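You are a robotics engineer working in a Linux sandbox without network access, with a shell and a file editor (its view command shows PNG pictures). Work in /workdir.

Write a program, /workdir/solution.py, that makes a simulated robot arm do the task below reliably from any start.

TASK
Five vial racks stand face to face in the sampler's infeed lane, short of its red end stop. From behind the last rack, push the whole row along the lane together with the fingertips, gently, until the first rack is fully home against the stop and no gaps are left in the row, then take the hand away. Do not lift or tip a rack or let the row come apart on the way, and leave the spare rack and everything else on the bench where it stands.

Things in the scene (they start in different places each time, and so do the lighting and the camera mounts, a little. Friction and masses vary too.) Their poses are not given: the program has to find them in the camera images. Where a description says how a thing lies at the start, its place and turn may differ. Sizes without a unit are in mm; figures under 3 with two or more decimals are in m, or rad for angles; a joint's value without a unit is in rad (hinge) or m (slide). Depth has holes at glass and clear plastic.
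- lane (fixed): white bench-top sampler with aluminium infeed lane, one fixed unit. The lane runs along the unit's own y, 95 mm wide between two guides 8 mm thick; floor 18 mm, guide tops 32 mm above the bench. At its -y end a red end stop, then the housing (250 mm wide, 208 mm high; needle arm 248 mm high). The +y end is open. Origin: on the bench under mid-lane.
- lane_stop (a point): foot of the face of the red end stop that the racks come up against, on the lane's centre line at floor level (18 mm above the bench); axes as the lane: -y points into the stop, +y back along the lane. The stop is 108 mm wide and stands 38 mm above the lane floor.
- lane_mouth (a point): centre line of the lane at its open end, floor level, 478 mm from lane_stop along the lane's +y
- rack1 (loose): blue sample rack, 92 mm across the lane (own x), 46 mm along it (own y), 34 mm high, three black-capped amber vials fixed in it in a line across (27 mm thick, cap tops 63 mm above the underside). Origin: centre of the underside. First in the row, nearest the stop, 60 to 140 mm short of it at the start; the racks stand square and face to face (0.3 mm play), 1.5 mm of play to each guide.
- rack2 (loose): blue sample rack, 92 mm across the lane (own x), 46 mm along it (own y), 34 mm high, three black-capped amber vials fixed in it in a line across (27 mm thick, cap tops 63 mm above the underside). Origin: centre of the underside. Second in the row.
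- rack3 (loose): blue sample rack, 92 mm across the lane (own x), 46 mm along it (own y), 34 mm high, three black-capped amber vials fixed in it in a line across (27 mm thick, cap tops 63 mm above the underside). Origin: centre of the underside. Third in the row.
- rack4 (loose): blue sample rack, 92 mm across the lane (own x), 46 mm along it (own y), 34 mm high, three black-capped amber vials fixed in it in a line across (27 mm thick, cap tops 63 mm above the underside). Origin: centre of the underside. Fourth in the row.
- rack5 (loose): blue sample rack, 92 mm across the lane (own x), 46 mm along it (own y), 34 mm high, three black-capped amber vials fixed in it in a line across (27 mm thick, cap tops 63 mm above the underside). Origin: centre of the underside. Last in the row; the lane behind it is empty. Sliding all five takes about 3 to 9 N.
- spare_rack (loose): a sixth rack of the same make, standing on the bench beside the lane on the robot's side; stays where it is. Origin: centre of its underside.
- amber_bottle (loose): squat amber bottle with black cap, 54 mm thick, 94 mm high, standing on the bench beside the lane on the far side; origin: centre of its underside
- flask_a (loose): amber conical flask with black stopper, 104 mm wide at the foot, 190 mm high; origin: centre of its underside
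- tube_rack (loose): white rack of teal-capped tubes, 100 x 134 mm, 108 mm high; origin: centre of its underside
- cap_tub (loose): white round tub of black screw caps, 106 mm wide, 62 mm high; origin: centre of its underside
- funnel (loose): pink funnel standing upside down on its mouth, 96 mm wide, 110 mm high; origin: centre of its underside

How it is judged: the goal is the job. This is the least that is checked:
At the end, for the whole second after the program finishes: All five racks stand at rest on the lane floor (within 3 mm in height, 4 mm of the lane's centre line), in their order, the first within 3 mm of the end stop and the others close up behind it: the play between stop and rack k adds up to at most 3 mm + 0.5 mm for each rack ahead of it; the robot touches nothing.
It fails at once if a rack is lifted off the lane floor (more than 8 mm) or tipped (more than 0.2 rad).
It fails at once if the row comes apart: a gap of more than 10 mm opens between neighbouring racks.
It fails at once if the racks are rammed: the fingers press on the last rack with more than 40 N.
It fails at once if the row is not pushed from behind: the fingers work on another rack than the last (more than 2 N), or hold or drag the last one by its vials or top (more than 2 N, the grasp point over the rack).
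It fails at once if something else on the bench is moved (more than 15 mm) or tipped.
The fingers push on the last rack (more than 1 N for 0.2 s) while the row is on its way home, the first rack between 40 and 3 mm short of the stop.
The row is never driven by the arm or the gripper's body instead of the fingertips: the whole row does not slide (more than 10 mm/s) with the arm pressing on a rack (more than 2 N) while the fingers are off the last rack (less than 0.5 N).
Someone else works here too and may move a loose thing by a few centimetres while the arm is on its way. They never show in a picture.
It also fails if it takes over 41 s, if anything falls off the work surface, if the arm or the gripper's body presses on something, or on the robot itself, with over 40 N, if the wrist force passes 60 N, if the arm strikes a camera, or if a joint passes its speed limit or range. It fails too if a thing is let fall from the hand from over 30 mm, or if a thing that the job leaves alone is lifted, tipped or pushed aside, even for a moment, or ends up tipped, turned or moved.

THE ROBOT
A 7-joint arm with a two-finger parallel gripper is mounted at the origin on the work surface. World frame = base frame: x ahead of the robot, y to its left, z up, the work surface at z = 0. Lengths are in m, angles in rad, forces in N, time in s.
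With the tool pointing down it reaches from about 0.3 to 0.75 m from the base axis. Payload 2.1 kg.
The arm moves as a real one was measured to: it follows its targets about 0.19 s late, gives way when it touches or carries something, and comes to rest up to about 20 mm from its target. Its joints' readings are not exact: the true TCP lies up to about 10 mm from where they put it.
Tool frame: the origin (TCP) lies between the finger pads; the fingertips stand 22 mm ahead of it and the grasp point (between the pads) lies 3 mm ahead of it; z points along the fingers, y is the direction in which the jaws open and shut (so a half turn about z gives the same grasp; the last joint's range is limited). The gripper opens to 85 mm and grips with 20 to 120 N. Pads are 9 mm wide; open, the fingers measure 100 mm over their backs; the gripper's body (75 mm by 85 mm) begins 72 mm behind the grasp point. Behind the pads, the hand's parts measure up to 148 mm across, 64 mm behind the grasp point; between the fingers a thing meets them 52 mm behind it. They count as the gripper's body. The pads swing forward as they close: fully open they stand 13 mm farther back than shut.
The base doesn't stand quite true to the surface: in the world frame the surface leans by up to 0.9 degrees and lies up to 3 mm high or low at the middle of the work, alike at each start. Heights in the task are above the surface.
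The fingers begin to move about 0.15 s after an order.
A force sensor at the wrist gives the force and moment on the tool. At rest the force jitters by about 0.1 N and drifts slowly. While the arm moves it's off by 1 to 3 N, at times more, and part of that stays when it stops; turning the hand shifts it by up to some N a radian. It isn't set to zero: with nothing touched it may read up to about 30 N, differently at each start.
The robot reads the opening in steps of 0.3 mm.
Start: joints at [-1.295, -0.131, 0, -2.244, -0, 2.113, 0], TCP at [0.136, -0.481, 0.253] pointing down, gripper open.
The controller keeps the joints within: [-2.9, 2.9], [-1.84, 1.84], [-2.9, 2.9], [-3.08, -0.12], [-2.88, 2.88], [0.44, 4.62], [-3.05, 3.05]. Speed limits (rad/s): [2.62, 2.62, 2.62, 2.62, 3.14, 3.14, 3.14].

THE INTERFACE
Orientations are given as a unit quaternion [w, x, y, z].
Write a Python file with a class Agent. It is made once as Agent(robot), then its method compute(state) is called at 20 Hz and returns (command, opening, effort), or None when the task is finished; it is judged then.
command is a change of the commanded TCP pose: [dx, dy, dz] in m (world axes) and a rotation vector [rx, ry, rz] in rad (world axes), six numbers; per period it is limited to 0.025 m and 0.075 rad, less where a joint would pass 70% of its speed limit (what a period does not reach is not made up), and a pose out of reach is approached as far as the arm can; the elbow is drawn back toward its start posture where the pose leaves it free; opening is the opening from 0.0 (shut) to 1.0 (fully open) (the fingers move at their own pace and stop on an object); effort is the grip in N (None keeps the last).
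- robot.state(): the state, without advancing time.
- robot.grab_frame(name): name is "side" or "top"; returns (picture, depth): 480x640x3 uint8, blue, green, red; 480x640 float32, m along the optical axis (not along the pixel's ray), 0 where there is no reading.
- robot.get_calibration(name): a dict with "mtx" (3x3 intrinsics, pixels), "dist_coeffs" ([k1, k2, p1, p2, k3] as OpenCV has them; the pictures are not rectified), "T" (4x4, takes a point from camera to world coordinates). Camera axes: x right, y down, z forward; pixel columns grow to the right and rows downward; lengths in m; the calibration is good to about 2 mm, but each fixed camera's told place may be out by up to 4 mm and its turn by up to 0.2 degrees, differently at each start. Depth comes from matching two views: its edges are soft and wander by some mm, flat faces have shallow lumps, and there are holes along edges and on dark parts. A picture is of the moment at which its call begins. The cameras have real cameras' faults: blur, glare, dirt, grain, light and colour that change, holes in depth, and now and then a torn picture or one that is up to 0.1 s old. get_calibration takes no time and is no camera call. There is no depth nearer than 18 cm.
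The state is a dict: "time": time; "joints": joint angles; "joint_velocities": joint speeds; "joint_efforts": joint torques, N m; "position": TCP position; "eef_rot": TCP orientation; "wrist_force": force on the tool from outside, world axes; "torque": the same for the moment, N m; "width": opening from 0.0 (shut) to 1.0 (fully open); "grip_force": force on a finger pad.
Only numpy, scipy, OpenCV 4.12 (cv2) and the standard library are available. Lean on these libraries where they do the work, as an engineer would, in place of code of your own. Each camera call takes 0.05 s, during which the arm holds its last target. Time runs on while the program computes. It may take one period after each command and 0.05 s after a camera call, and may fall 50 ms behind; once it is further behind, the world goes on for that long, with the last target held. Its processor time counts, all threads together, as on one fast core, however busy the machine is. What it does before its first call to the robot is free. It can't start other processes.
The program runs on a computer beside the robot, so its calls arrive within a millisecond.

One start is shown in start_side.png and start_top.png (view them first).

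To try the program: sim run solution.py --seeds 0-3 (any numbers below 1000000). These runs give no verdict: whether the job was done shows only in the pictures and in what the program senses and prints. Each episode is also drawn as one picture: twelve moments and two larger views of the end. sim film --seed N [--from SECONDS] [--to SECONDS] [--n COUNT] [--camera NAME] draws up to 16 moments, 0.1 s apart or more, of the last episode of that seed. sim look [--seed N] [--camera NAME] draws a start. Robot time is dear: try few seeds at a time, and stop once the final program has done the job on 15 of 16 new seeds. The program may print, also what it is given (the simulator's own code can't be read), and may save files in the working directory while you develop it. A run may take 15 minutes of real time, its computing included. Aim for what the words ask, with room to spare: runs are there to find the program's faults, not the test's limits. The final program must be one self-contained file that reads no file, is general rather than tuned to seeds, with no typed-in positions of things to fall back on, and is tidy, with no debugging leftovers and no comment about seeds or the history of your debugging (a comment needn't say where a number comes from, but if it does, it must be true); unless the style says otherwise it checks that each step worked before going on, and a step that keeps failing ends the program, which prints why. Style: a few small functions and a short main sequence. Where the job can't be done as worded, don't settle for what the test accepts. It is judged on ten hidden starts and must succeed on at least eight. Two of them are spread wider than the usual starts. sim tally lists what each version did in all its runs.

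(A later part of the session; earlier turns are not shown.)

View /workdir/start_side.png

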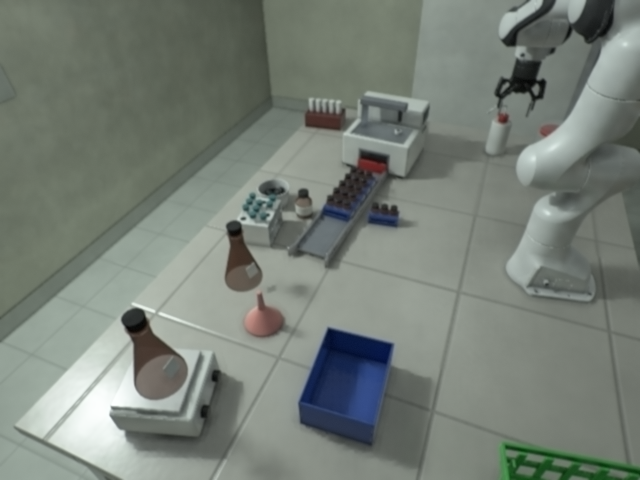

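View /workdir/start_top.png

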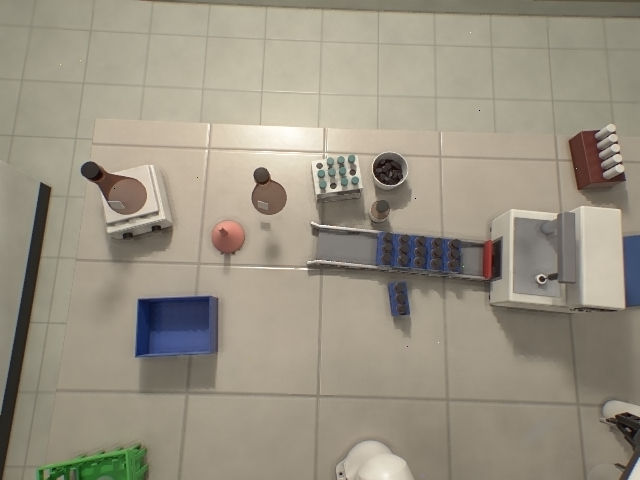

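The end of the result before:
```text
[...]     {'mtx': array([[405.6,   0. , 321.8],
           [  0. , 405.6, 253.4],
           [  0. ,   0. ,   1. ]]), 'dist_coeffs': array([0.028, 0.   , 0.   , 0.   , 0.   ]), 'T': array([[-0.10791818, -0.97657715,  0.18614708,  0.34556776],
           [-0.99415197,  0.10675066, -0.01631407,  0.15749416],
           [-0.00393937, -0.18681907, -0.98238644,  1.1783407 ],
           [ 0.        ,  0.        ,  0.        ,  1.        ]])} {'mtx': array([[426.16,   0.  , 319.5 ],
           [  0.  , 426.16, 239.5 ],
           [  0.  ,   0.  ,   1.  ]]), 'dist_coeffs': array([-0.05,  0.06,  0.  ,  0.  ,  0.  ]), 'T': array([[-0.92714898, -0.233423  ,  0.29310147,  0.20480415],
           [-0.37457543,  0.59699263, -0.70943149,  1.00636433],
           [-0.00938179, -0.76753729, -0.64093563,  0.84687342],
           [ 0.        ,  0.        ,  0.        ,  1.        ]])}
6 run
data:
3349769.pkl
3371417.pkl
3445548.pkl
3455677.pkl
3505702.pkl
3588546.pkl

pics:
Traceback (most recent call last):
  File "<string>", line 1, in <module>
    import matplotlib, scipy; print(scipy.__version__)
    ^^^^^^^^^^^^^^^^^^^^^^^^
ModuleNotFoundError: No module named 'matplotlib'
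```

```bash
cd /workdir; cat > view.py <<'E'
import numpy as np, cv2, pickle, glob
F=['3505702','3349769','3445548','3588546','3371417','3455677']
D=[pickle.load(open('data/%s.pkl'%f,'rb')) for f in F]
def cloud(depth,cal):
    v,u=np.mgrid[:480,:640]
    n=cv2.undistortPoints(np.stack([u,v],-1).reshape(-1,1,2).astype(np.float32),cal['mtx'],cal['dist_coeffs']).reshape(480,640,2)
    p=np.dstack([n*depth[...,None],depth])
    return p@cal['T'][:3,:3].T+cal['T'][:3,3]
if __name__=='__main__':
    cv2.imwrite('pics/a.png',np.vstack([np.hstack([d['top'][0][0] for d in D[i:i+3]]) for i in (0,3)]))
    rows=[]
    for d in D[:3]:
        im,z=d['top'][0]; P=cloud(z,d['top_cal'])
        h=cv2.applyColorMap(np.clip((P[...,2]+.01)/.1*255,0,255).astype(np.uint8),cv2.COLORMAP_TURBO); h[z==0]=0
        rows.append(np.hstack([cv2.resize(x[180:330,280:560],None,fx=3.4,fy=3.4,interpolation=cv2.INTER_CUBIC) for x in (im,h)]))
    cv2.imwrite('pics/b.png',np.vstack(rows))
E
python3 view.py
```

View /workdir/pics/a.png

View /workdir/pics/b.png

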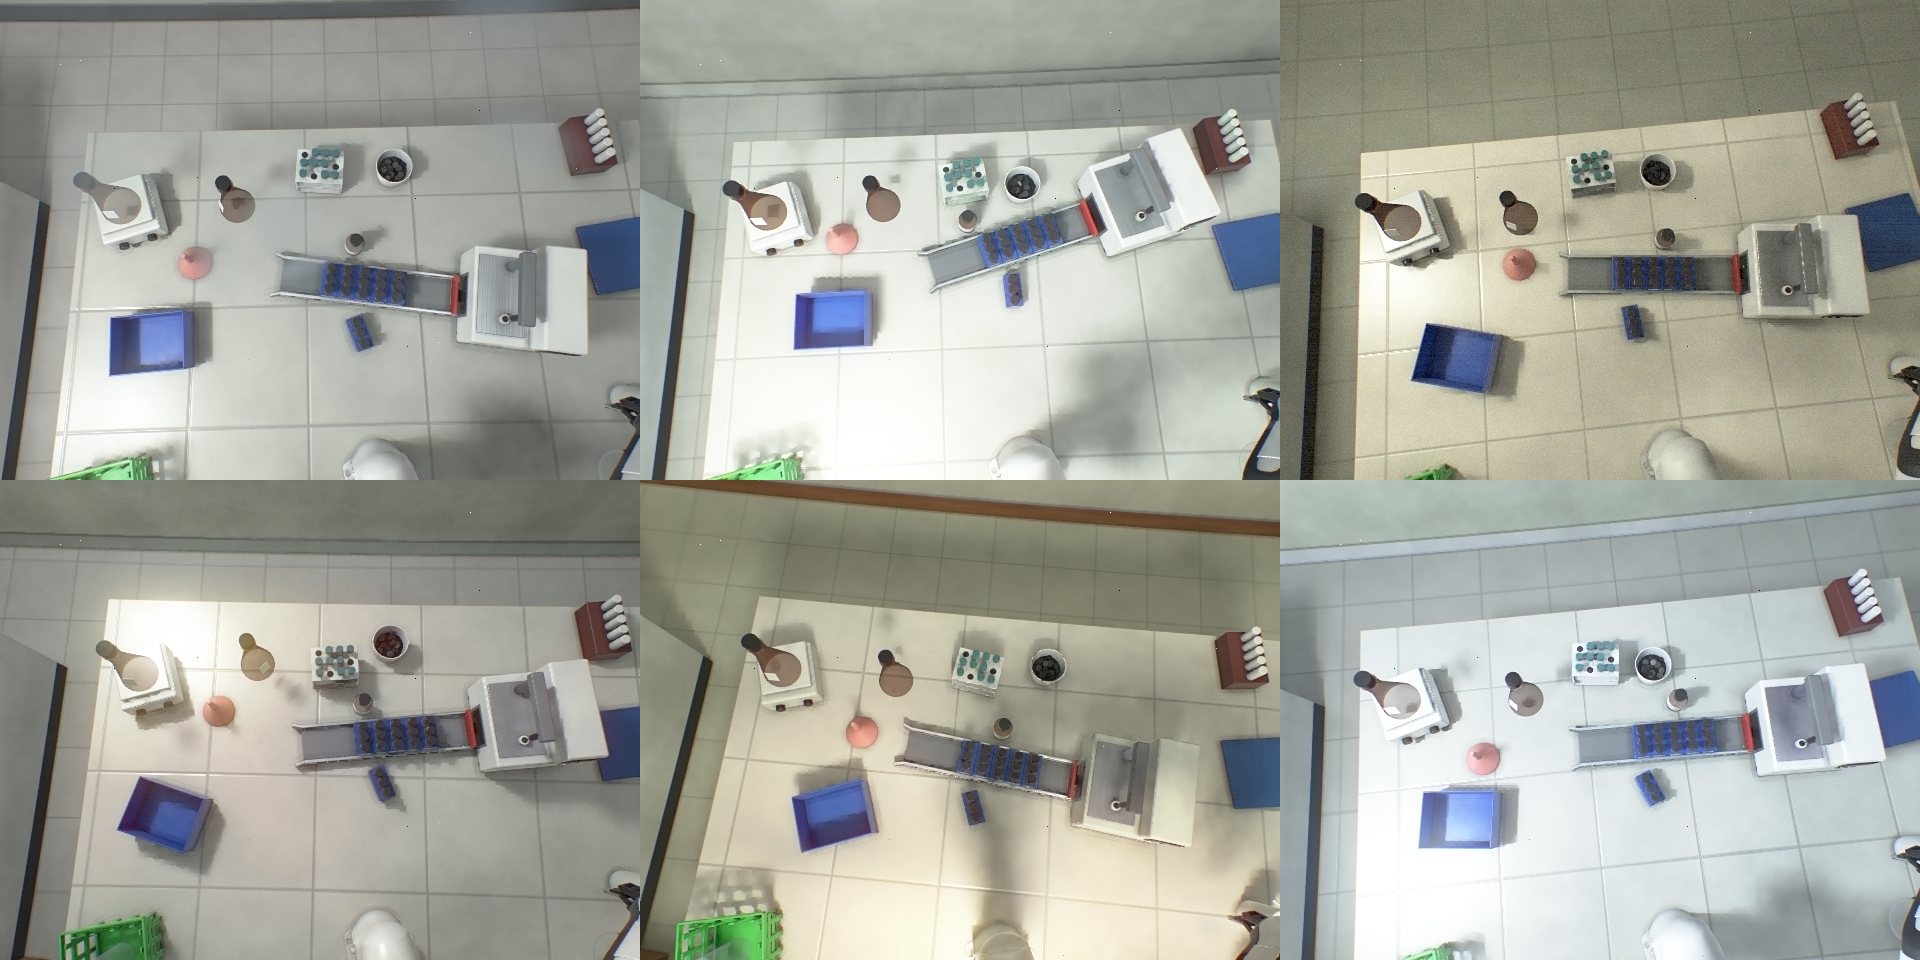

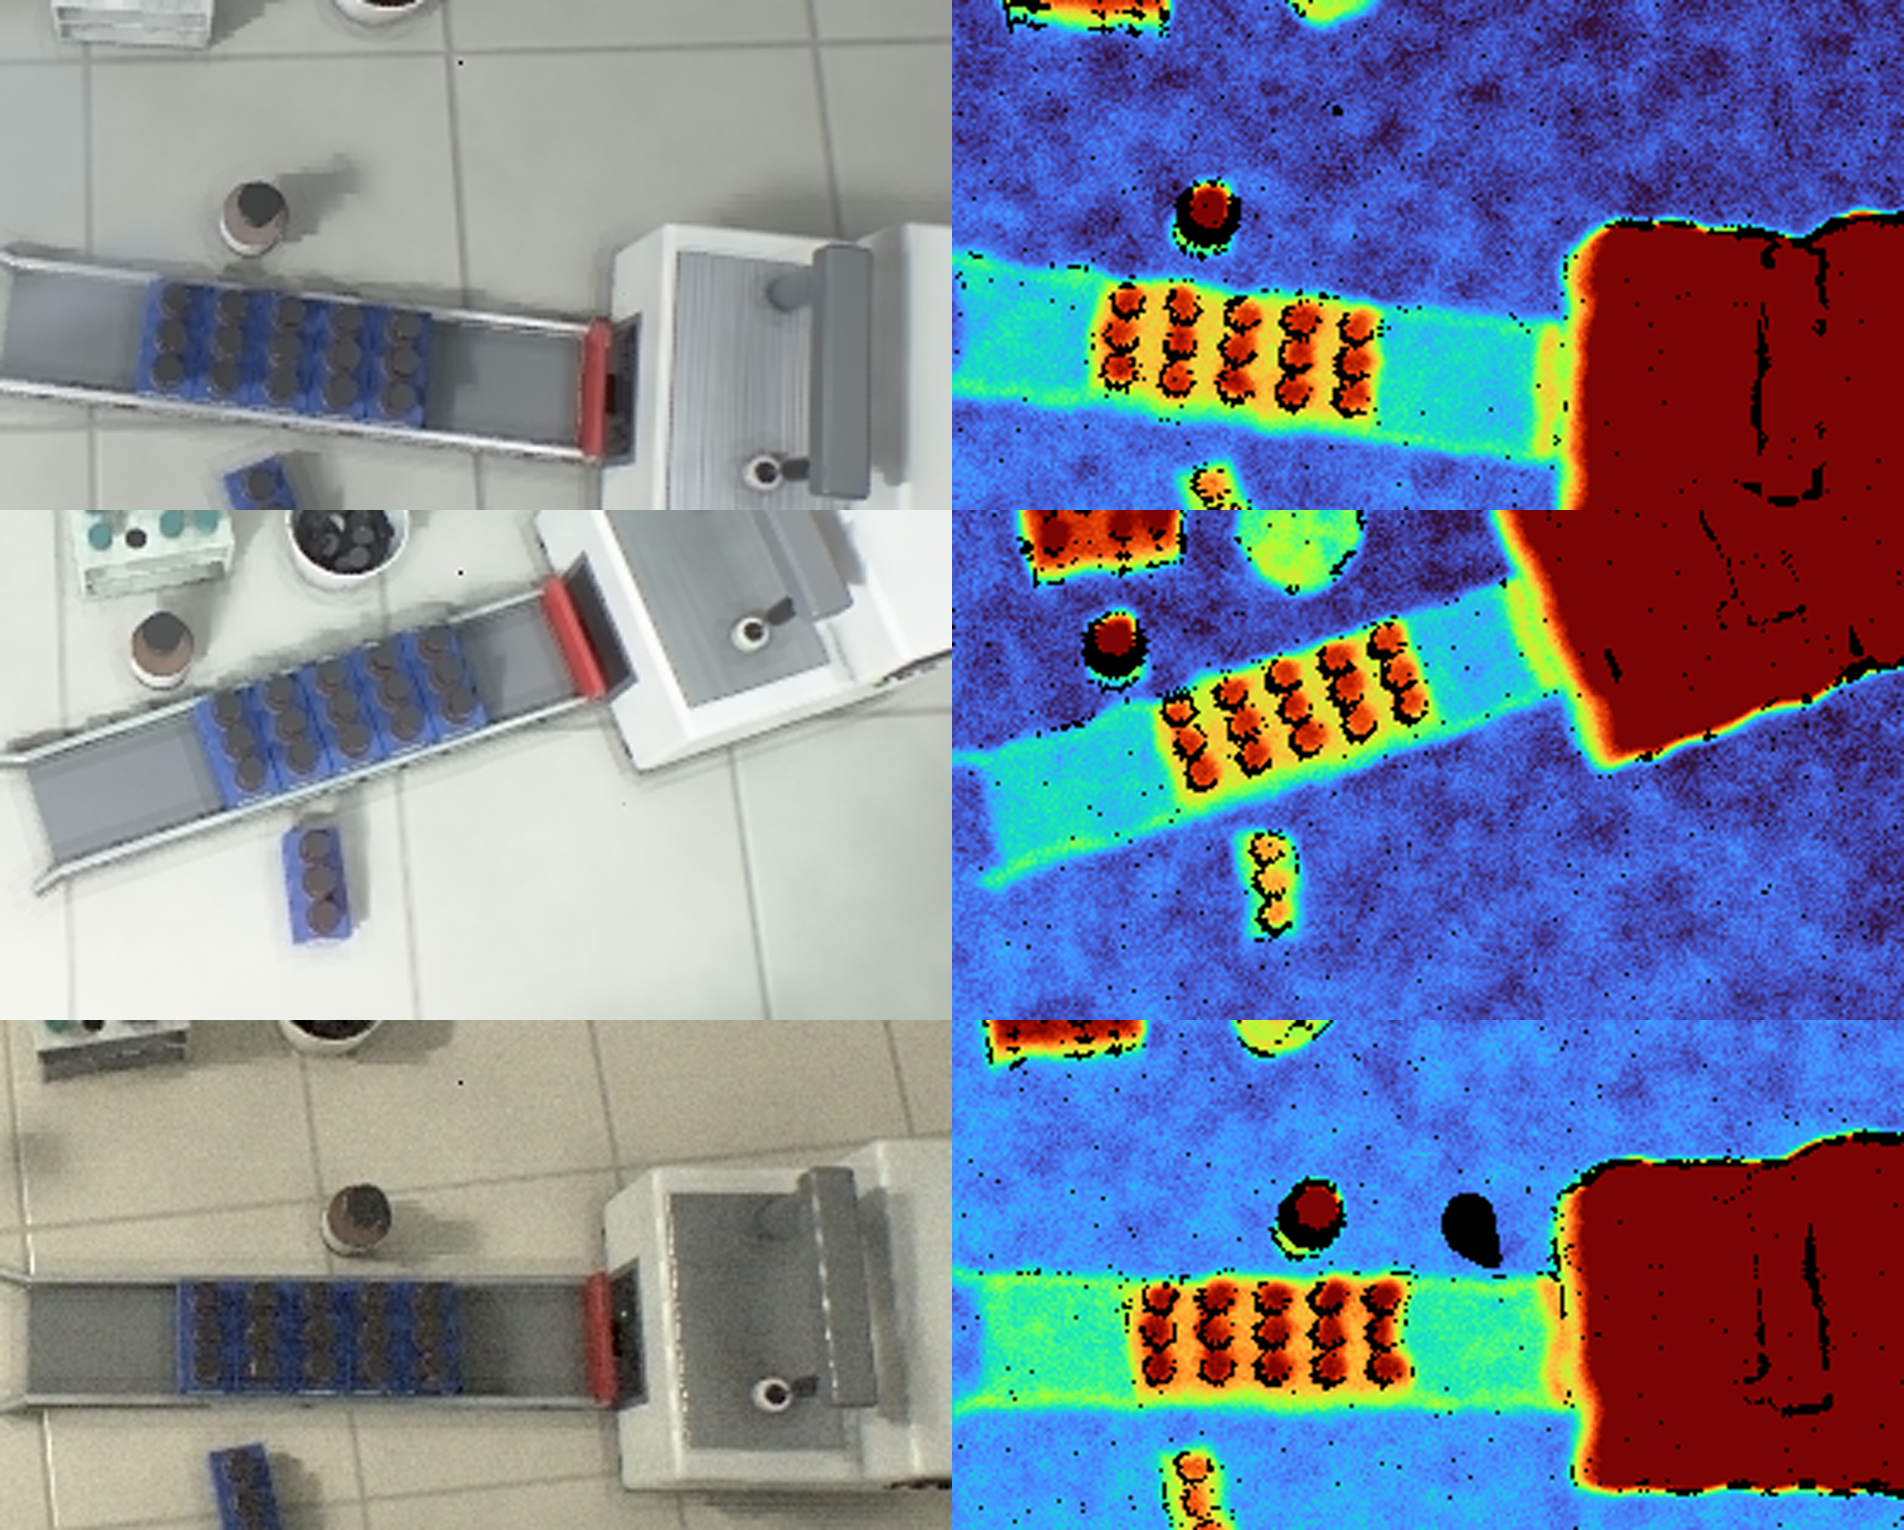

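```bash
cd /workdir; cat > solution.py <<'E'
"""Push a row of five vial racks along the sampler's lane until it is home.

The top camera finds the row and the end stop. The shut hand, leaning back so
that the fingertips lead, feels for the lane floor behind the row and pushes
until the wrist feels the stop. A last look confirms that the row is home.
"""
from collections import deque, namedtuple

import cv2
import numpy as np
from scipy import ndimage
from scipy.spatial.transform import Rotation

# The scene (m); heights are above the bench.
FLOOR_HEIGHT = 0.018
RACK_TOP = 0.052
ROW_LENGTH = 0.231
ROW_WIDTH = 0.092
STOP_WIDTH = 0.108
LANE_LENGTH = 0.478

# The hand and its motion (m, rad, s, N).
PERIOD = 0.05
LAG_PERIODS = 4
TIP_AHEAD = 0.022
LEAN = np.radians(25)
GRIP = 60.0
TRAVEL_HEIGHT = 0.32
HOVER_HEIGHT = 0.14
RUN_UP = 0.05
PUSH_HEIGHT = 0.013
TOUCH_FORCE = 4.0
SEAT_FORCE = 7.0
MAX_FORCE = 25.0
HOME_TOLERANCE = 0.006
UP = np.array([0.0, 0.0, 1.0])

# stop: foot of the stop's face; back: unit vector from it along the lane floor;
# rear: distance from the stop to the rear face of the last rack.
Lane = namedtuple("Lane", "stop back rear")
View = namedtuple("View", "points height flat bench blue red")


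class Failure(Exception):
    """A step did not work."""


# ---------------------------------------------------------------- seeing

def fit_bench(points):
    """Coefficients of the bench plane z = a x + b y + c."""
    reach = np.hypot(points[:, 0], points[:, 1])
    points = points[(reach > 0.2) & (reach < 0.8)]
    design = np.column_stack([points[:, :2], np.ones(len(points))])
    plane = np.zeros(3)
    for band in (0.025, 0.012, 0.007):
        near = np.abs(points[:, 2] - design @ plane) < band
        plane = np.linalg.lstsq(design[near], points[near, 2], rcond=None)[0]
    return plane


def take_view(robot):
    """Per pixel of the top camera: where it is, and whether it is blue or red."""
    pictures, depths = zip(*(robot.grab_frame("top") for _ in range(3)))
    picture, depth = np.median(pictures, axis=0), np.median(depths, axis=0)
    nearest = ndimage.distance_transform_edt(depth == 0, return_distances=False, return_indices=True)
    depth = depth[tuple(nearest)]

    calibration = robot.get_calibration("top")
    pose = np.asarray(calibration["T"])
    pixels = np.indices(depth.shape, dtype=np.float32)[::-1].reshape(2, -1).T.copy()
    rays = cv2.undistortPoints(pixels[:, None], calibration["mtx"], calibration["dist_coeffs"])
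    rays = cv2.convertPointsToHomogeneous(rays).reshape(*depth.shape, 3) @ pose[:3, :3].T
    eye = pose[:3, 3]
    points = eye + rays * depth[..., None]

    bench = fit_bench(points[::4, ::4].reshape(-1, 3))
    normal = np.array([-bench[0], -bench[1], 1.0])
    height = points @ normal - bench[2]
    # Rays cut at the level of the rack tops give sharper outlines than depth does.
    flat = eye + rays * ((RACK_TOP + bench[2] - eye @ normal) / (rays @ normal))[..., None]

    white = np.median(picture[::4, ::4][np.abs(height[::4, ::4]) < 0.007], axis=0)
    b, g, r = np.moveaxis(picture / white, -1, 0)
    blue = b - r > 0.13 * (b + r)
    red = r - g > 0.2 * (r + g)
    return View(points, height, flat[..., :2], bench, blue, red)


def blobs(mask, min_pixels):
    """Masks of the connected regions of a mask."""
    _, labels, stats, _ = cv2.connectedComponentsWithStats(mask.astype(np.uint8))
    large = np.flatnonzero(stats[:, cv2.CC_STAT_AREA] >= min_pixels)
    return [labels == label for label in large if label]


def rectangle(xy):
    """Centre, long axis, length and width of the least rectangle round the points."""
    corners = cv2.boxPoints(cv2.minAreaRect(xy.astype(np.float32))).astype(float)
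    short, long = sorted((corners[1] - corners[0], corners[2] - corners[1]), key=np.linalg.norm)
    length = np.linalg.norm(long)
    return corners.mean(axis=0), long / length, length, np.linalg.norm(short)


def find_row(view):
    """Centre and long axis of the row: a blue block of the right size and height."""
    raised = ((view.height > RACK_TOP - 0.012) & (view.height < RACK_TOP + 0.045)).astype(np.uint8)
    # The disc is wider than a single rack, so the spare one drops out.
    disc = cv2.getStructuringElement(cv2.MORPH_ELLIPSE, (23, 23))
    solid = cv2.morphologyEx(cv2.medianBlur(raised, 5), cv2.MORPH_OPEN, disc)
    for blob in blobs(solid, 1500):
        if view.blue[blob].mean() < 0.2:
            continue
        centre, axis, _, _ = rectangle(view.flat[blob])
        xy = view.flat[view.blue & (view.height > FLOOR_HEIGHT)]
        across = np.array([-axis[1], axis[0]])
        local = (xy - centre) @ np.column_stack([axis, across])
        local = local[(np.abs(local) < [ROW_LENGTH / 2 + 0.02, ROW_WIDTH / 2 + 0.008]).all(axis=1)]
        low, high = np.percentile(local, [1, 99], axis=0)
        if np.allclose(high - low, [ROW_LENGTH, ROW_WIDTH], atol=0.014):
            return centre + np.column_stack([axis, across]) @ (low + high) / 2, axis
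    raise Failure("the row of racks is not in sight")


def find_lane(view):
    """The lane, from the row and the red stop that lies in line with it."""
    row, axis = find_row(view)
    for blob in blobs(view.red & (view.height > FLOOR_HEIGHT) & (view.height < 0.08), 80):
        centre, _, width, thickness = rectangle(view.flat[blob])
        distance = np.linalg.norm(row - centre)
        back = (row - centre) / distance
        in_line = abs(back @ axis) > np.cos(0.15) and distance < LANE_LENGTH
        if in_line and abs(width - STOP_WIDTH) < 0.02 and thickness < 0.045:
            face = np.percentile((view.points[blob][:, :2] - centre) @ back, 85)
            foot = centre + face * back
            stop = np.append(foot, view.bench @ np.append(foot, 1.0) + FLOOR_HEIGHT)
            return Lane(stop, np.append(back, view.bench[:2] @ back), distance - face + ROW_LENGTH / 2)
    raise Failure("the red stop is not in sight")
E
cat > t.py <<'E'
from view import *
import solution as S, time
class R:
    def __init__(s,d,o=0): s.d=d; s.i=o
    def grab_frame(s,n): s.i+=1; return s.d[n][s.i%5]
    def get_calibration(s,n): return s.d[n+'_cal']
ims=[]
for d in D:
  for o in (0,2):
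    t=time.process_time(); v=S.take_view(R(d,o)); L=S.find_lane(v)
    print(np.round(L.stop,4),np.degrees(np.arctan2(L.back[0],L.back[1])).round(2),round(L.rear-S.ROW_LENGTH,4),v.bench.round(4),round(time.process_time()-t,2))
  cal=d['top_cal']; Ti=np.linalg.inv(cal['T']); ac=np.cross(L.back,S.UP)
  a,c=np.meshgrid(np.arange(.5,-.05,-.0006),np.arange(-.09,.09,.0006))
  P=L.stop+a[...,None]*L.back+c[...,None]*ac+[0,0,.034]
  uv=cv2.projectPoints(P.reshape(-1,3),cv2.Rodrigues(Ti[:3,:3])[0],Ti[:3,3],cal['mtx'],cal['dist_coeffs'])[0].reshape(*a.shape,2).astype(np.float32)
  im=cv2.remap(d['top'][0][0],uv,None,cv2.INTER_CUBIC)
  m=cv2.remap(np.dstack([v.blue,v.blue*0,v.red]).astype(np.uint8)*255,uv,None,cv2.INTER_NEAREST)
  for x in (im,m):
    for s in (0,L.rear,L.rear-S.ROW_LENGTH): x[:,int((.5-s)/.0006)]=(0,255,0)
    for s in (-.046,0,.046): x[int((s+.09)/.0006)]=(0,255,0)
  ims.append(np.hstack([im,m]))
cv2.imwrite('pics/b.png',np.vstack(ims))
E
python3 t.py
```

View /workdir/pics/b.png

```text
[ 0.446  -0.2224  0.0189] 7.88 0.1333 [-0.0136  0.0044  0.008 ] 0.16
[ 0.4461 -0.2218  0.0189] 7.87 0.1325 [-0.0137  0.0044  0.008 ] 0.08
[ 0.6568 -0.2239  0.0148] -16.26 0.0959 [-0.0158  0.0057  0.0085] 0.09
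[ 0.6566 -0.2235  0.0148] -16.31 0.0955 [-0.0158  0.0055  0.0084] 0.08
[ 0.4709 -0.2321  0.0267] 5.84 0.1174 [-0.0117  0.0026  0.0148] 0.08
[ 0.4709 -0.2318  0.0267] 5.83 0.1172 [-0.0116  0.0024  0.0148] 0.09
[ 0.5705 -0.2568  0.0207] -5.89 0.098 [-0.0135  0.0009  0.0106] 0.08
[ 0.5705 -0.2569  0.0207] -5.92 0.0982 [-0.0136  0.0008  0.0107] 0.08
[ 0.4699 -0.161   0.0174] 6.81 0.0911 [-0.0137  0.0044  0.0065] 0.08
[ 0.4699 -0.1615  0.0174] 6.79 0.0915 [-0.0134  0.0045  0.0064] 0.08
[ 0.5212 -0.2721  0.0102] 0.83 0.0937 [-0.0148  0.0039  0.001 ] 0.09
[ 0.5212 -0.272   0.0103] 0.82 0.0934 [-0.0146  0.0038  0.001 ] 0.08
```

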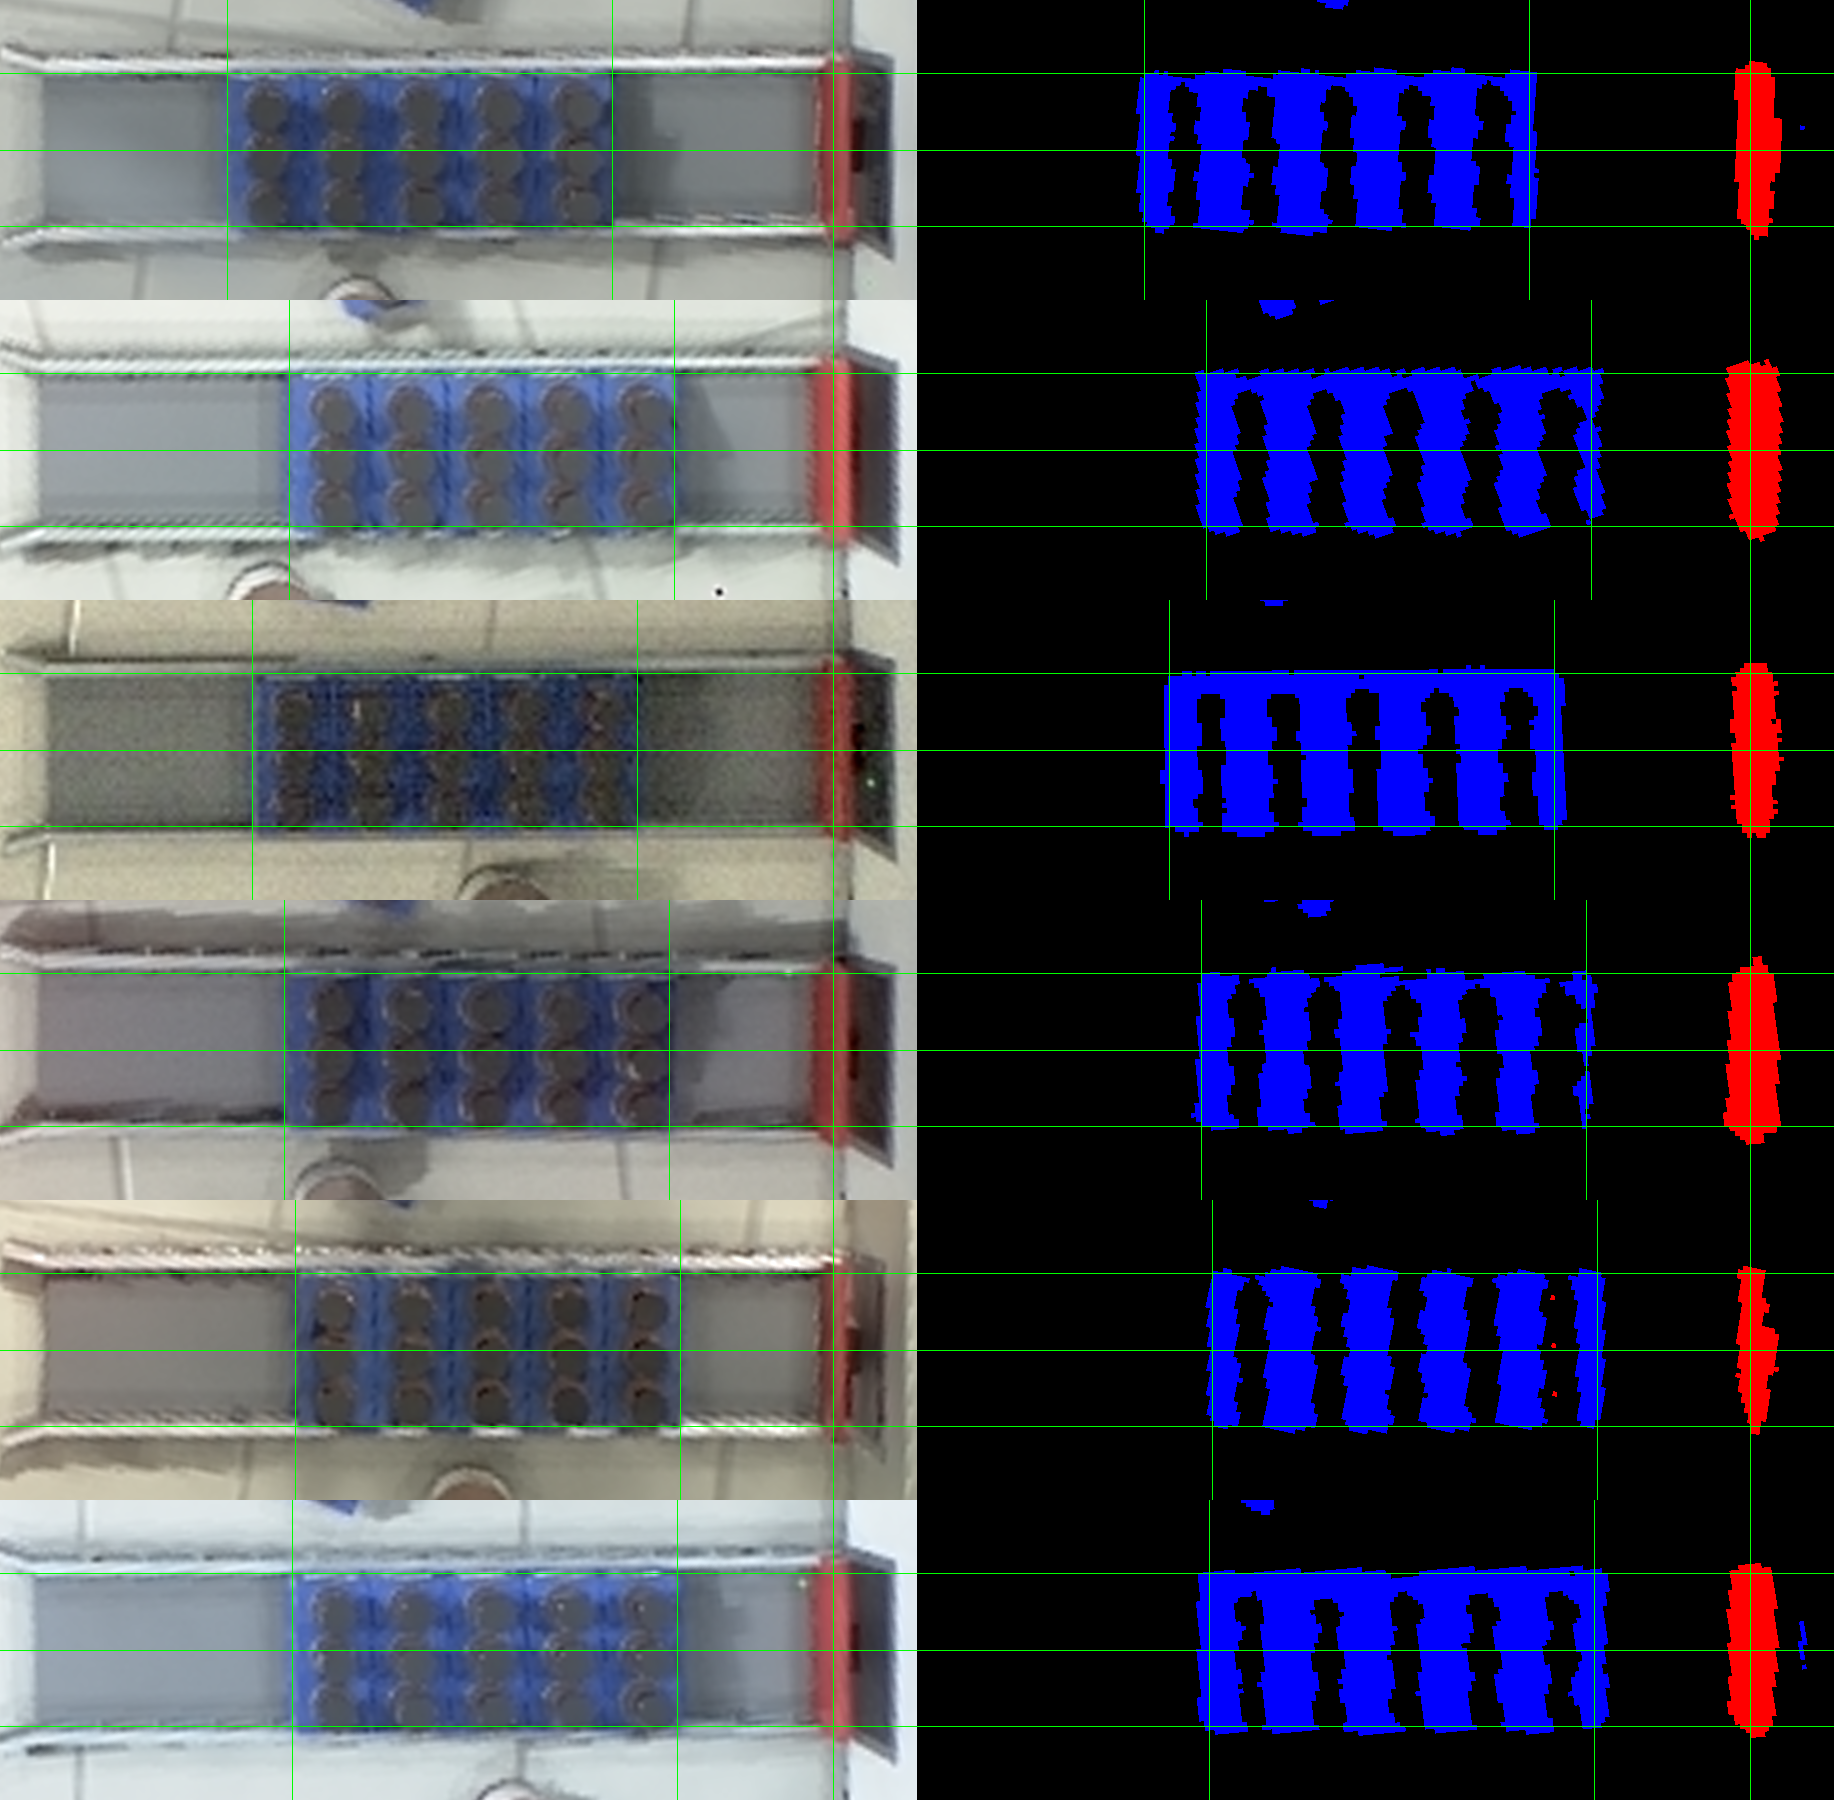

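```bash
cd /workdir; python3 - <<'E'
s=open('solution.py').read()
s=s.replace('''# stop: foot of the stop's face; back: unit vector from it along the lane floor;
# rear: distance from the stop to the rear face of the last rack.
Lane = namedtuple("Lane", "stop back rear")''','''# stop: foot of the stop's face; back: unit vector from it along the lane floor.
Lane = namedtuple("Lane", "stop back")''')
s=s.replace(", distance - face + ROW_LENGTH / 2)",")").replace("r - g > 0.2 *","r - g > 0.16 *")
s+='''

def find_gap(view, lane):
    """How far the row stands short of the stop."""
    xy = view.flat[view.blue & (view.height > FLOOR_HEIGHT) & (view.height < 0.1)] - lane.stop[:2]
    along, across = xy @ lane.back[:2], xy @ np.cross(lane.back, UP)[:2]
    along = along[(np.abs(across) < ROW_WIDTH / 2) & (along > -0.01) & (along < LANE_LENGTH)]
    if len(along) < 500:
        raise Failure("the row of racks is not in sight")
    front, rear = np.percentile(along, [1, 99])
    if abs(rear - front - ROW_LENGTH) > 0.016:
        raise Failure(f"the row looks {1000 * (rear - front):.0f} mm long")
    return (front + rear - ROW_LENGTH) / 2


def look(robot, find, *args):
    """Apply a finder to a fresh view, with a few tries."""
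    for tries_left in (3, 2, 1, 0):
        try:
            return find(take_view(robot), *args)
        except Failure:
            if not tries_left:
                raise


# ---------------------------------------------------------------- moving

class Arm:
    """Leads the fingertips along a path, trimming out the arm's sag and drag."""

    def __init__(self, state):
        self.forces = deque(maxlen=3)
        self.sense(state)
        self.goal, self.goal_turn = self.tip, self.turn
        self.past = deque([(self.tip, self.turn)] * LAG_PERIODS, maxlen=LAG_PERIODS)

    def sense(self, state):
        self.turn = Rotation.from_quat(np.roll(state["eef_rot"], -1))
        self.tip = state["position"] + self.turn.apply([0, 0, TIP_AHEAD])
        self.forces.append(np.array(state["wrist_force"]))
        self.force = np.mean(self.forces, axis=0)

    def step(self, goal, turn=None, soft=np.zeros(3)):
        """The command for one period; no trim is applied along the unit vector soft."""
        turn = self.goal_turn if turn is None else turn
        due, due_turn = self.past[0]
        error = due - self.tip
        shift = goal - self.goal + TRIM_GAIN * (error - soft * (error @ soft))
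        shift -= turn.apply([0, 0, TIP_AHEAD]) - self.goal_turn.apply([0, 0, TIP_AHEAD])
        spin = (turn * self.goal_turn.inv()).as_rotvec() + TRIM_GAIN * (due_turn * self.turn.inv()).as_rotvec()
        self.goal, self.goal_turn = goal, turn
        self.past.append((goal, turn))
        return np.concatenate([shift, spin])

    def hold(self, seconds, soft=np.zeros(3)):
        for _ in range(round(seconds / PERIOD)):
            yield self.step(self.goal, soft=soft)

    def move(self, goal, seconds, turn=None, soft=np.zeros(3)):
        """A smooth straight move."""
        start, start_turn = self.goal, self.goal_turn
        spin = np.zeros(3) if turn is None else (turn * start_turn.inv()).as_rotvec()
        for phase in np.linspace(0, np.pi, round(seconds / PERIOD) + 1)[1:]:
            share = (1 - np.cos(phase)) / 2
            yield self.step(start + share * (goal - start), Rotation.from_rotvec(share * spin) * start_turn, soft)

    def settle(self):
        """Wait until the fingertips are at their goal."""
        for _ in range(5):
            yield from self.hold(0.4)
            if np.linalg.norm(self.goal - self.tip) < 0.004:
                return
        raise Failure("the hand does not reach its goal")


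# ---------------------------------------------------------------- the job

def pushing_turn(lane):
    """Fingers leaning toward the stop, jaws in line with the lane so the hand stays within its width."""
    fingers = -np.cos(LEAN) * UP - np.sin(LEAN) * lane.back
    side = np.cross(lane.back, UP)
    side *= np.sign(side[0])
    return Rotation.align_vectors([fingers, side], [[0, 0, 1], [1, 0, 0]])[0]


def behind_row(lane, gap, height):
    return lane.stop + (gap + ROW_LENGTH + RUN_UP) * lane.back + height * UP


def approach(arm, lane, gap):
    """Go over the sampler's housing to a point above the lane, behind the row."""
    hover = behind_row(lane, gap, HOVER_HEIGHT)
    yield from arm.move(np.append(arm.goal[:2], TRAVEL_HEIGHT), 0.8)
    yield from arm.move(np.append(hover[:2], TRAVEL_HEIGHT), 3.0, pushing_turn(lane))
    yield from arm.move(hover, 1.3)
    yield from arm.settle()


def enter_lane(arm, lane, gap):
    """Feel for the lane floor behind the row and stand just clear of it."""
    yield from arm.move(behind_row(lane, gap, HOVER_HEIGHT), 0.5)
    yield from arm.move(behind_row(lane, gap, 0.03), 1.5)
    yield from arm.settle()
    floor = behind_row(lane, gap, 0.0)[2]
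    free = arm.force
    while (arm.force - free)[2] < TOUCH_FORCE:
        if arm.goal[2] < floor - 0.04:
            raise Failure("the fingertips do not find the lane floor")
        yield arm.step(arm.goal - 0.015 * PERIOD * UP)
    if arm.tip[2] > floor + 0.022:
        raise Failure("something is in the way behind the row")
    yield from arm.move(np.append(arm.goal[:2], arm.tip[2] + PUSH_HEIGHT), 0.5)
    yield from arm.settle()


def push_home(arm, lane):
    """Push until the force rises clearly above what sliding the row takes."""
    free = arm.force
    sliding = []
    while True:
        force = (arm.force - free) @ lane.back
        to_go = (arm.tip - lane.stop) @ lane.back - ROW_LENGTH
        near = to_go < 0.03
        if force > MAX_FORCE or to_go < -0.025:
            raise Failure("jam")
        if not near:
            sliding.append(force)
        elif force > np.median(sliding[-20:]) + SEAT_FORCE:
            break
        yield arm.step(arm.goal - (0.012 if near else 0.03) * PERIOD * lane.back, soft=lane.back)
    yield from arm.hold(0.4, soft=lane.back)


def withdraw(arm, lane):
    """Back straight away from the last rack, then rise out of the camera's view of the row."""
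    lead = (arm.tip - arm.goal) @ lane.back
    yield from arm.move(arm.goal + (lead + 0.03) * lane.back, 1.0, soft=lane.back)
    yield from arm.move(arm.goal + 0.08 * lane.back + HOVER_HEIGHT * UP, 1.5)
    yield from arm.settle()


def job(robot, arm):
    lane = look(robot, find_lane)
    yield from approach(arm, lane, look(robot, find_gap, lane))
    gap = look(robot, find_gap, lane)
    for _ in range(2):
        yield from enter_lane(arm, lane, gap)
        yield from push_home(arm, lane)
        yield from withdraw(arm, lane)
        gap = look(robot, find_gap, lane)
        if gap < HOME_TOLERANCE:
            print(f"The row is home: gap seen {1000 * gap:.1f} mm.")
            return
    raise Failure(f"the row is still {1000 * gap:.0f} mm short of the stop")


class Agent:
    def __init__(self, robot):
        self.arm = Arm(robot.state())
        self.commands = job(robot, self.arm)

    def compute(self, state):
        self.arm.sense(state)
        try:
            return next(self.commands), 0.0, GRIP
        except StopIteration:
            return None
        except Failure as failure:
            print(f"Stopped: {failure}.")
            return None
'''
s=s.replace("TIP_AHEAD = 0.022","TRIM_GAIN = 0.08\nTIP_AHEAD = 0.022")
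open('solution.py','w').write(s)
E
cat > wrap.txt <<'E'

import pickle
_A=Agent; _look=look; LOG={'rows':[],'looks':[],'frames':[]}
def look(robot,find,*a):
    LOG['frames'].append((robot.grab_frame('top'),robot.grab_frame('side')[0]))
    r=_look(robot,find,*a); LOG['looks'].append(r if np.isscalar(r) else tuple(r)); return r
class Agent(_A):
    def __init__(s,robot):
        super().__init__(robot); s.r=robot; s.cmd=np.zeros(3); s.ph=None
    def compute(s,st):
        o=super().compute(st)
        g=s.commands.gi_yieldfrom; ph=g.__name__ if g else 'end'
        if s.ph=='push_home' and ph!=s.ph: LOG['frames'].append((s.r.grab_frame('top'),s.r.grab_frame('side')[0]))
        s.ph=ph
        if o is not None: s.cmd=s.cmd+o[0][:3]
        LOG['rows'].append(dict(st,ph=ph,tip=s.arm.tip,goal=s.arm.goal,cmd=s.cmd,rerr=(s.arm.goal_turn*s.arm.turn.inv()).as_rotvec()))
        if o is None:
            LOG['cal']=s.r.get_calibration('top')
            n='data/log%d.pk'%int(LOG['cal']['T'][0][3]*1e7); pickle.dump(LOG,open(n,'wb'))
            print(n,[np.round(x,4).tolist() for x in LOG['looks']])
        return o
E
cat > plot.py <<'E'
import pickle,sys,numpy as np,cv2
def load(n):
    L=pickle.load(open(n,'rb')); R=L['rows']; A=lambda k:np.array([r[k] for r in R])
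    stop,back=L['looks'][0]; M=np.column_stack([back,np.cross(back,[0,0,1]),[0,0,1]])
    return L,A,stop,M
def plot(n):
    L,A,stop,M=load(n); t=A('time'); ph=A('ph'); i0=np.argmax(ph=='enter_lane')
    tip=(A('tip')-stop)@M; goal=(A('goal')-stop)@M; F=(A('wrist_force')-A('wrist_force')[i0])@M
    im=np.full((600,900,3),255,np.uint8)
    for k,(Y,lo,hi,st) in enumerate([(F,-10,25,5),((tip-[.231,0,0])*1e3,-15,45,10),((tip-goal)*1e3,-15,25,5)]):
        y=lambda v:k*200+195-(np.clip(v,lo,hi)-lo)/(hi-lo)*190
        for v in range(int(np.ceil(lo/st))*st,hi+1,st):
            cv2.line(im,(0,int(y(v))),(900,int(y(v))),(200,)*3 if v else (0,0,0)); cv2.putText(im,str(v),(0,int(y(v))),0,.35,0)
        for j,c in enumerate([(0,0,255),(0,160,0),(255,0,0)]):
            cv2.polylines(im,[np.column_stack([t*30,y(Y[:,j])]).astype(np.int32)],False,c)
    for s in range(0,30,2): cv2.putText(im,str(s),(s*30,598),0,.4,0)
    cv2.putText(im,n,(40,15),0,.5,0)
    return im
if __name__=='__main__':
    ims=[plot(n) for n in sys.argv[1:]]
    if len(ims)%2: ims.append(ims[0]*0)
    cv2.imwrite('pics/p.png',np.vstack([np.hstack(ims[i:i+2]) for i in range(0,len(ims),2)]))
E
cat solution.py wrap.txt > dev.py; sim run dev.py --seeds 0-1; python3 plot.py data/log*.pk; ls pics
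```

View /workdir/pics/p.png

```text
seed 0: ran (29.32 s, 0.12 s of it while the program computed)
  peaks (forces smoothed over 0.04 s; joint_speed as a share of its limit): {'wrist_N': 11.42, 'joint_speed': 0.46}
  printed:
    The row is home: gap seen 5.8 mm.
    data/log3505702.pk [[[0.4475, -0.2224, 0.0189], [0.1308, 0.9914, 0.0026]], 0.1331, 0.133, 0.0058]
seed 1: stopped at 41.00 s: out of time (41.0 s, 0.07 s of it while the program computed)
  peaks (forces smoothed over 0.04 s; joint_speed as a share of its limit): {'wrist_N': 11.43, 'joint_speed': 0.36}
seed 0 drawn, picture: /workdir/pics/film_8_0.png
seed 1 drawn, picture: /workdir/pics/film_8_1.png
2 run
a.png
b.png
film_8_0.png
film_8_1.png
p.png
```

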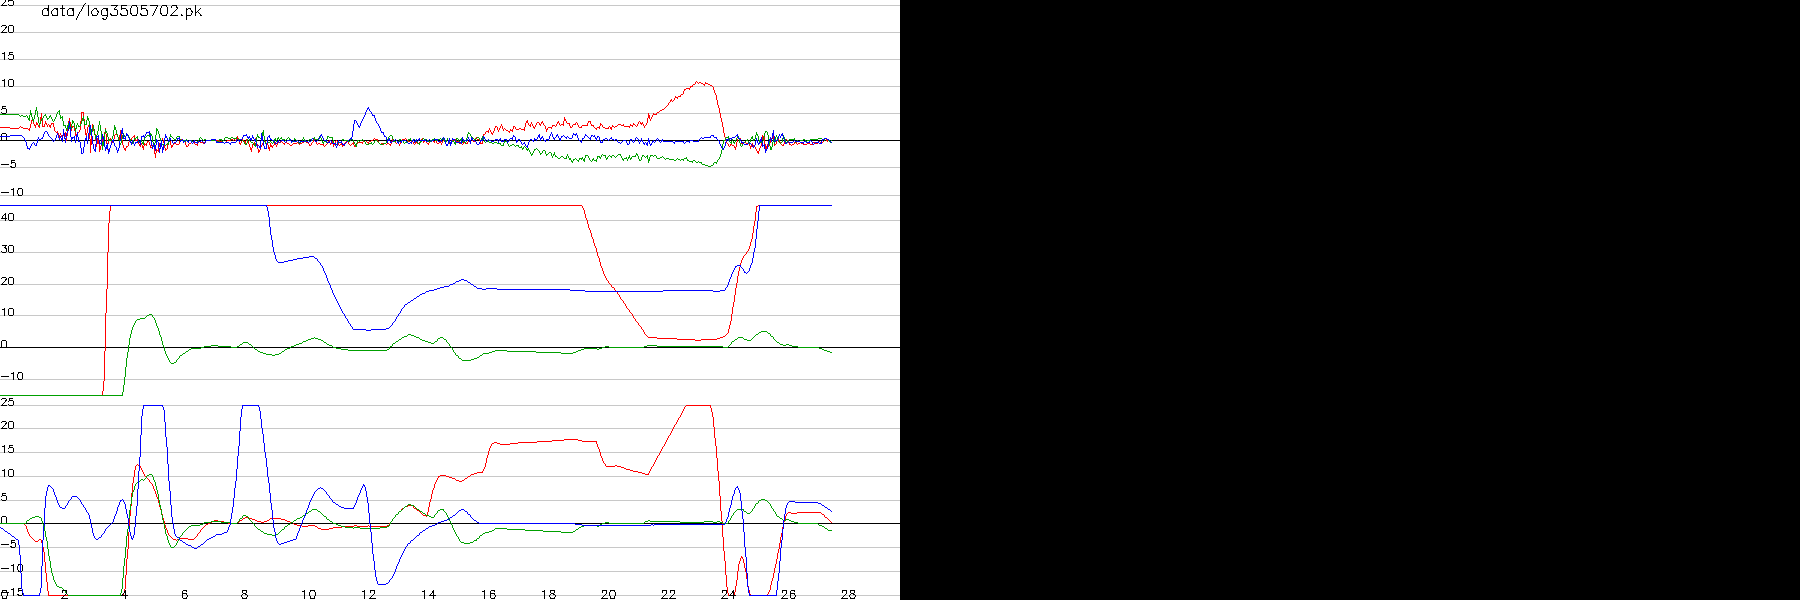

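View /workdir/pics/film_8_1.png

```bash
cd /workdir; cat > t2.py <<'E'
from plot import *
import solution as S
L,A,stop,M=load(sys.argv[1])
fr=L['frames']
cv2.imwrite('pics/a.png',np.vstack([np.hstack([cv2.resize(f[0][0][180:380,260:540],None,fx=2.2,fy=2.2,interpolation=cv2.INTER_CUBIC) for f in fr[2:5]]),np.hstack([cv2.resize(f[1][70:270,230:510],None,fx=2.2,fy=2.2,interpolation=cv2.INTER_CUBIC) for f in fr[2:5]])]))
E
python3 t2.py data/log3505702.pk
```

View /workdir/pics/a.png

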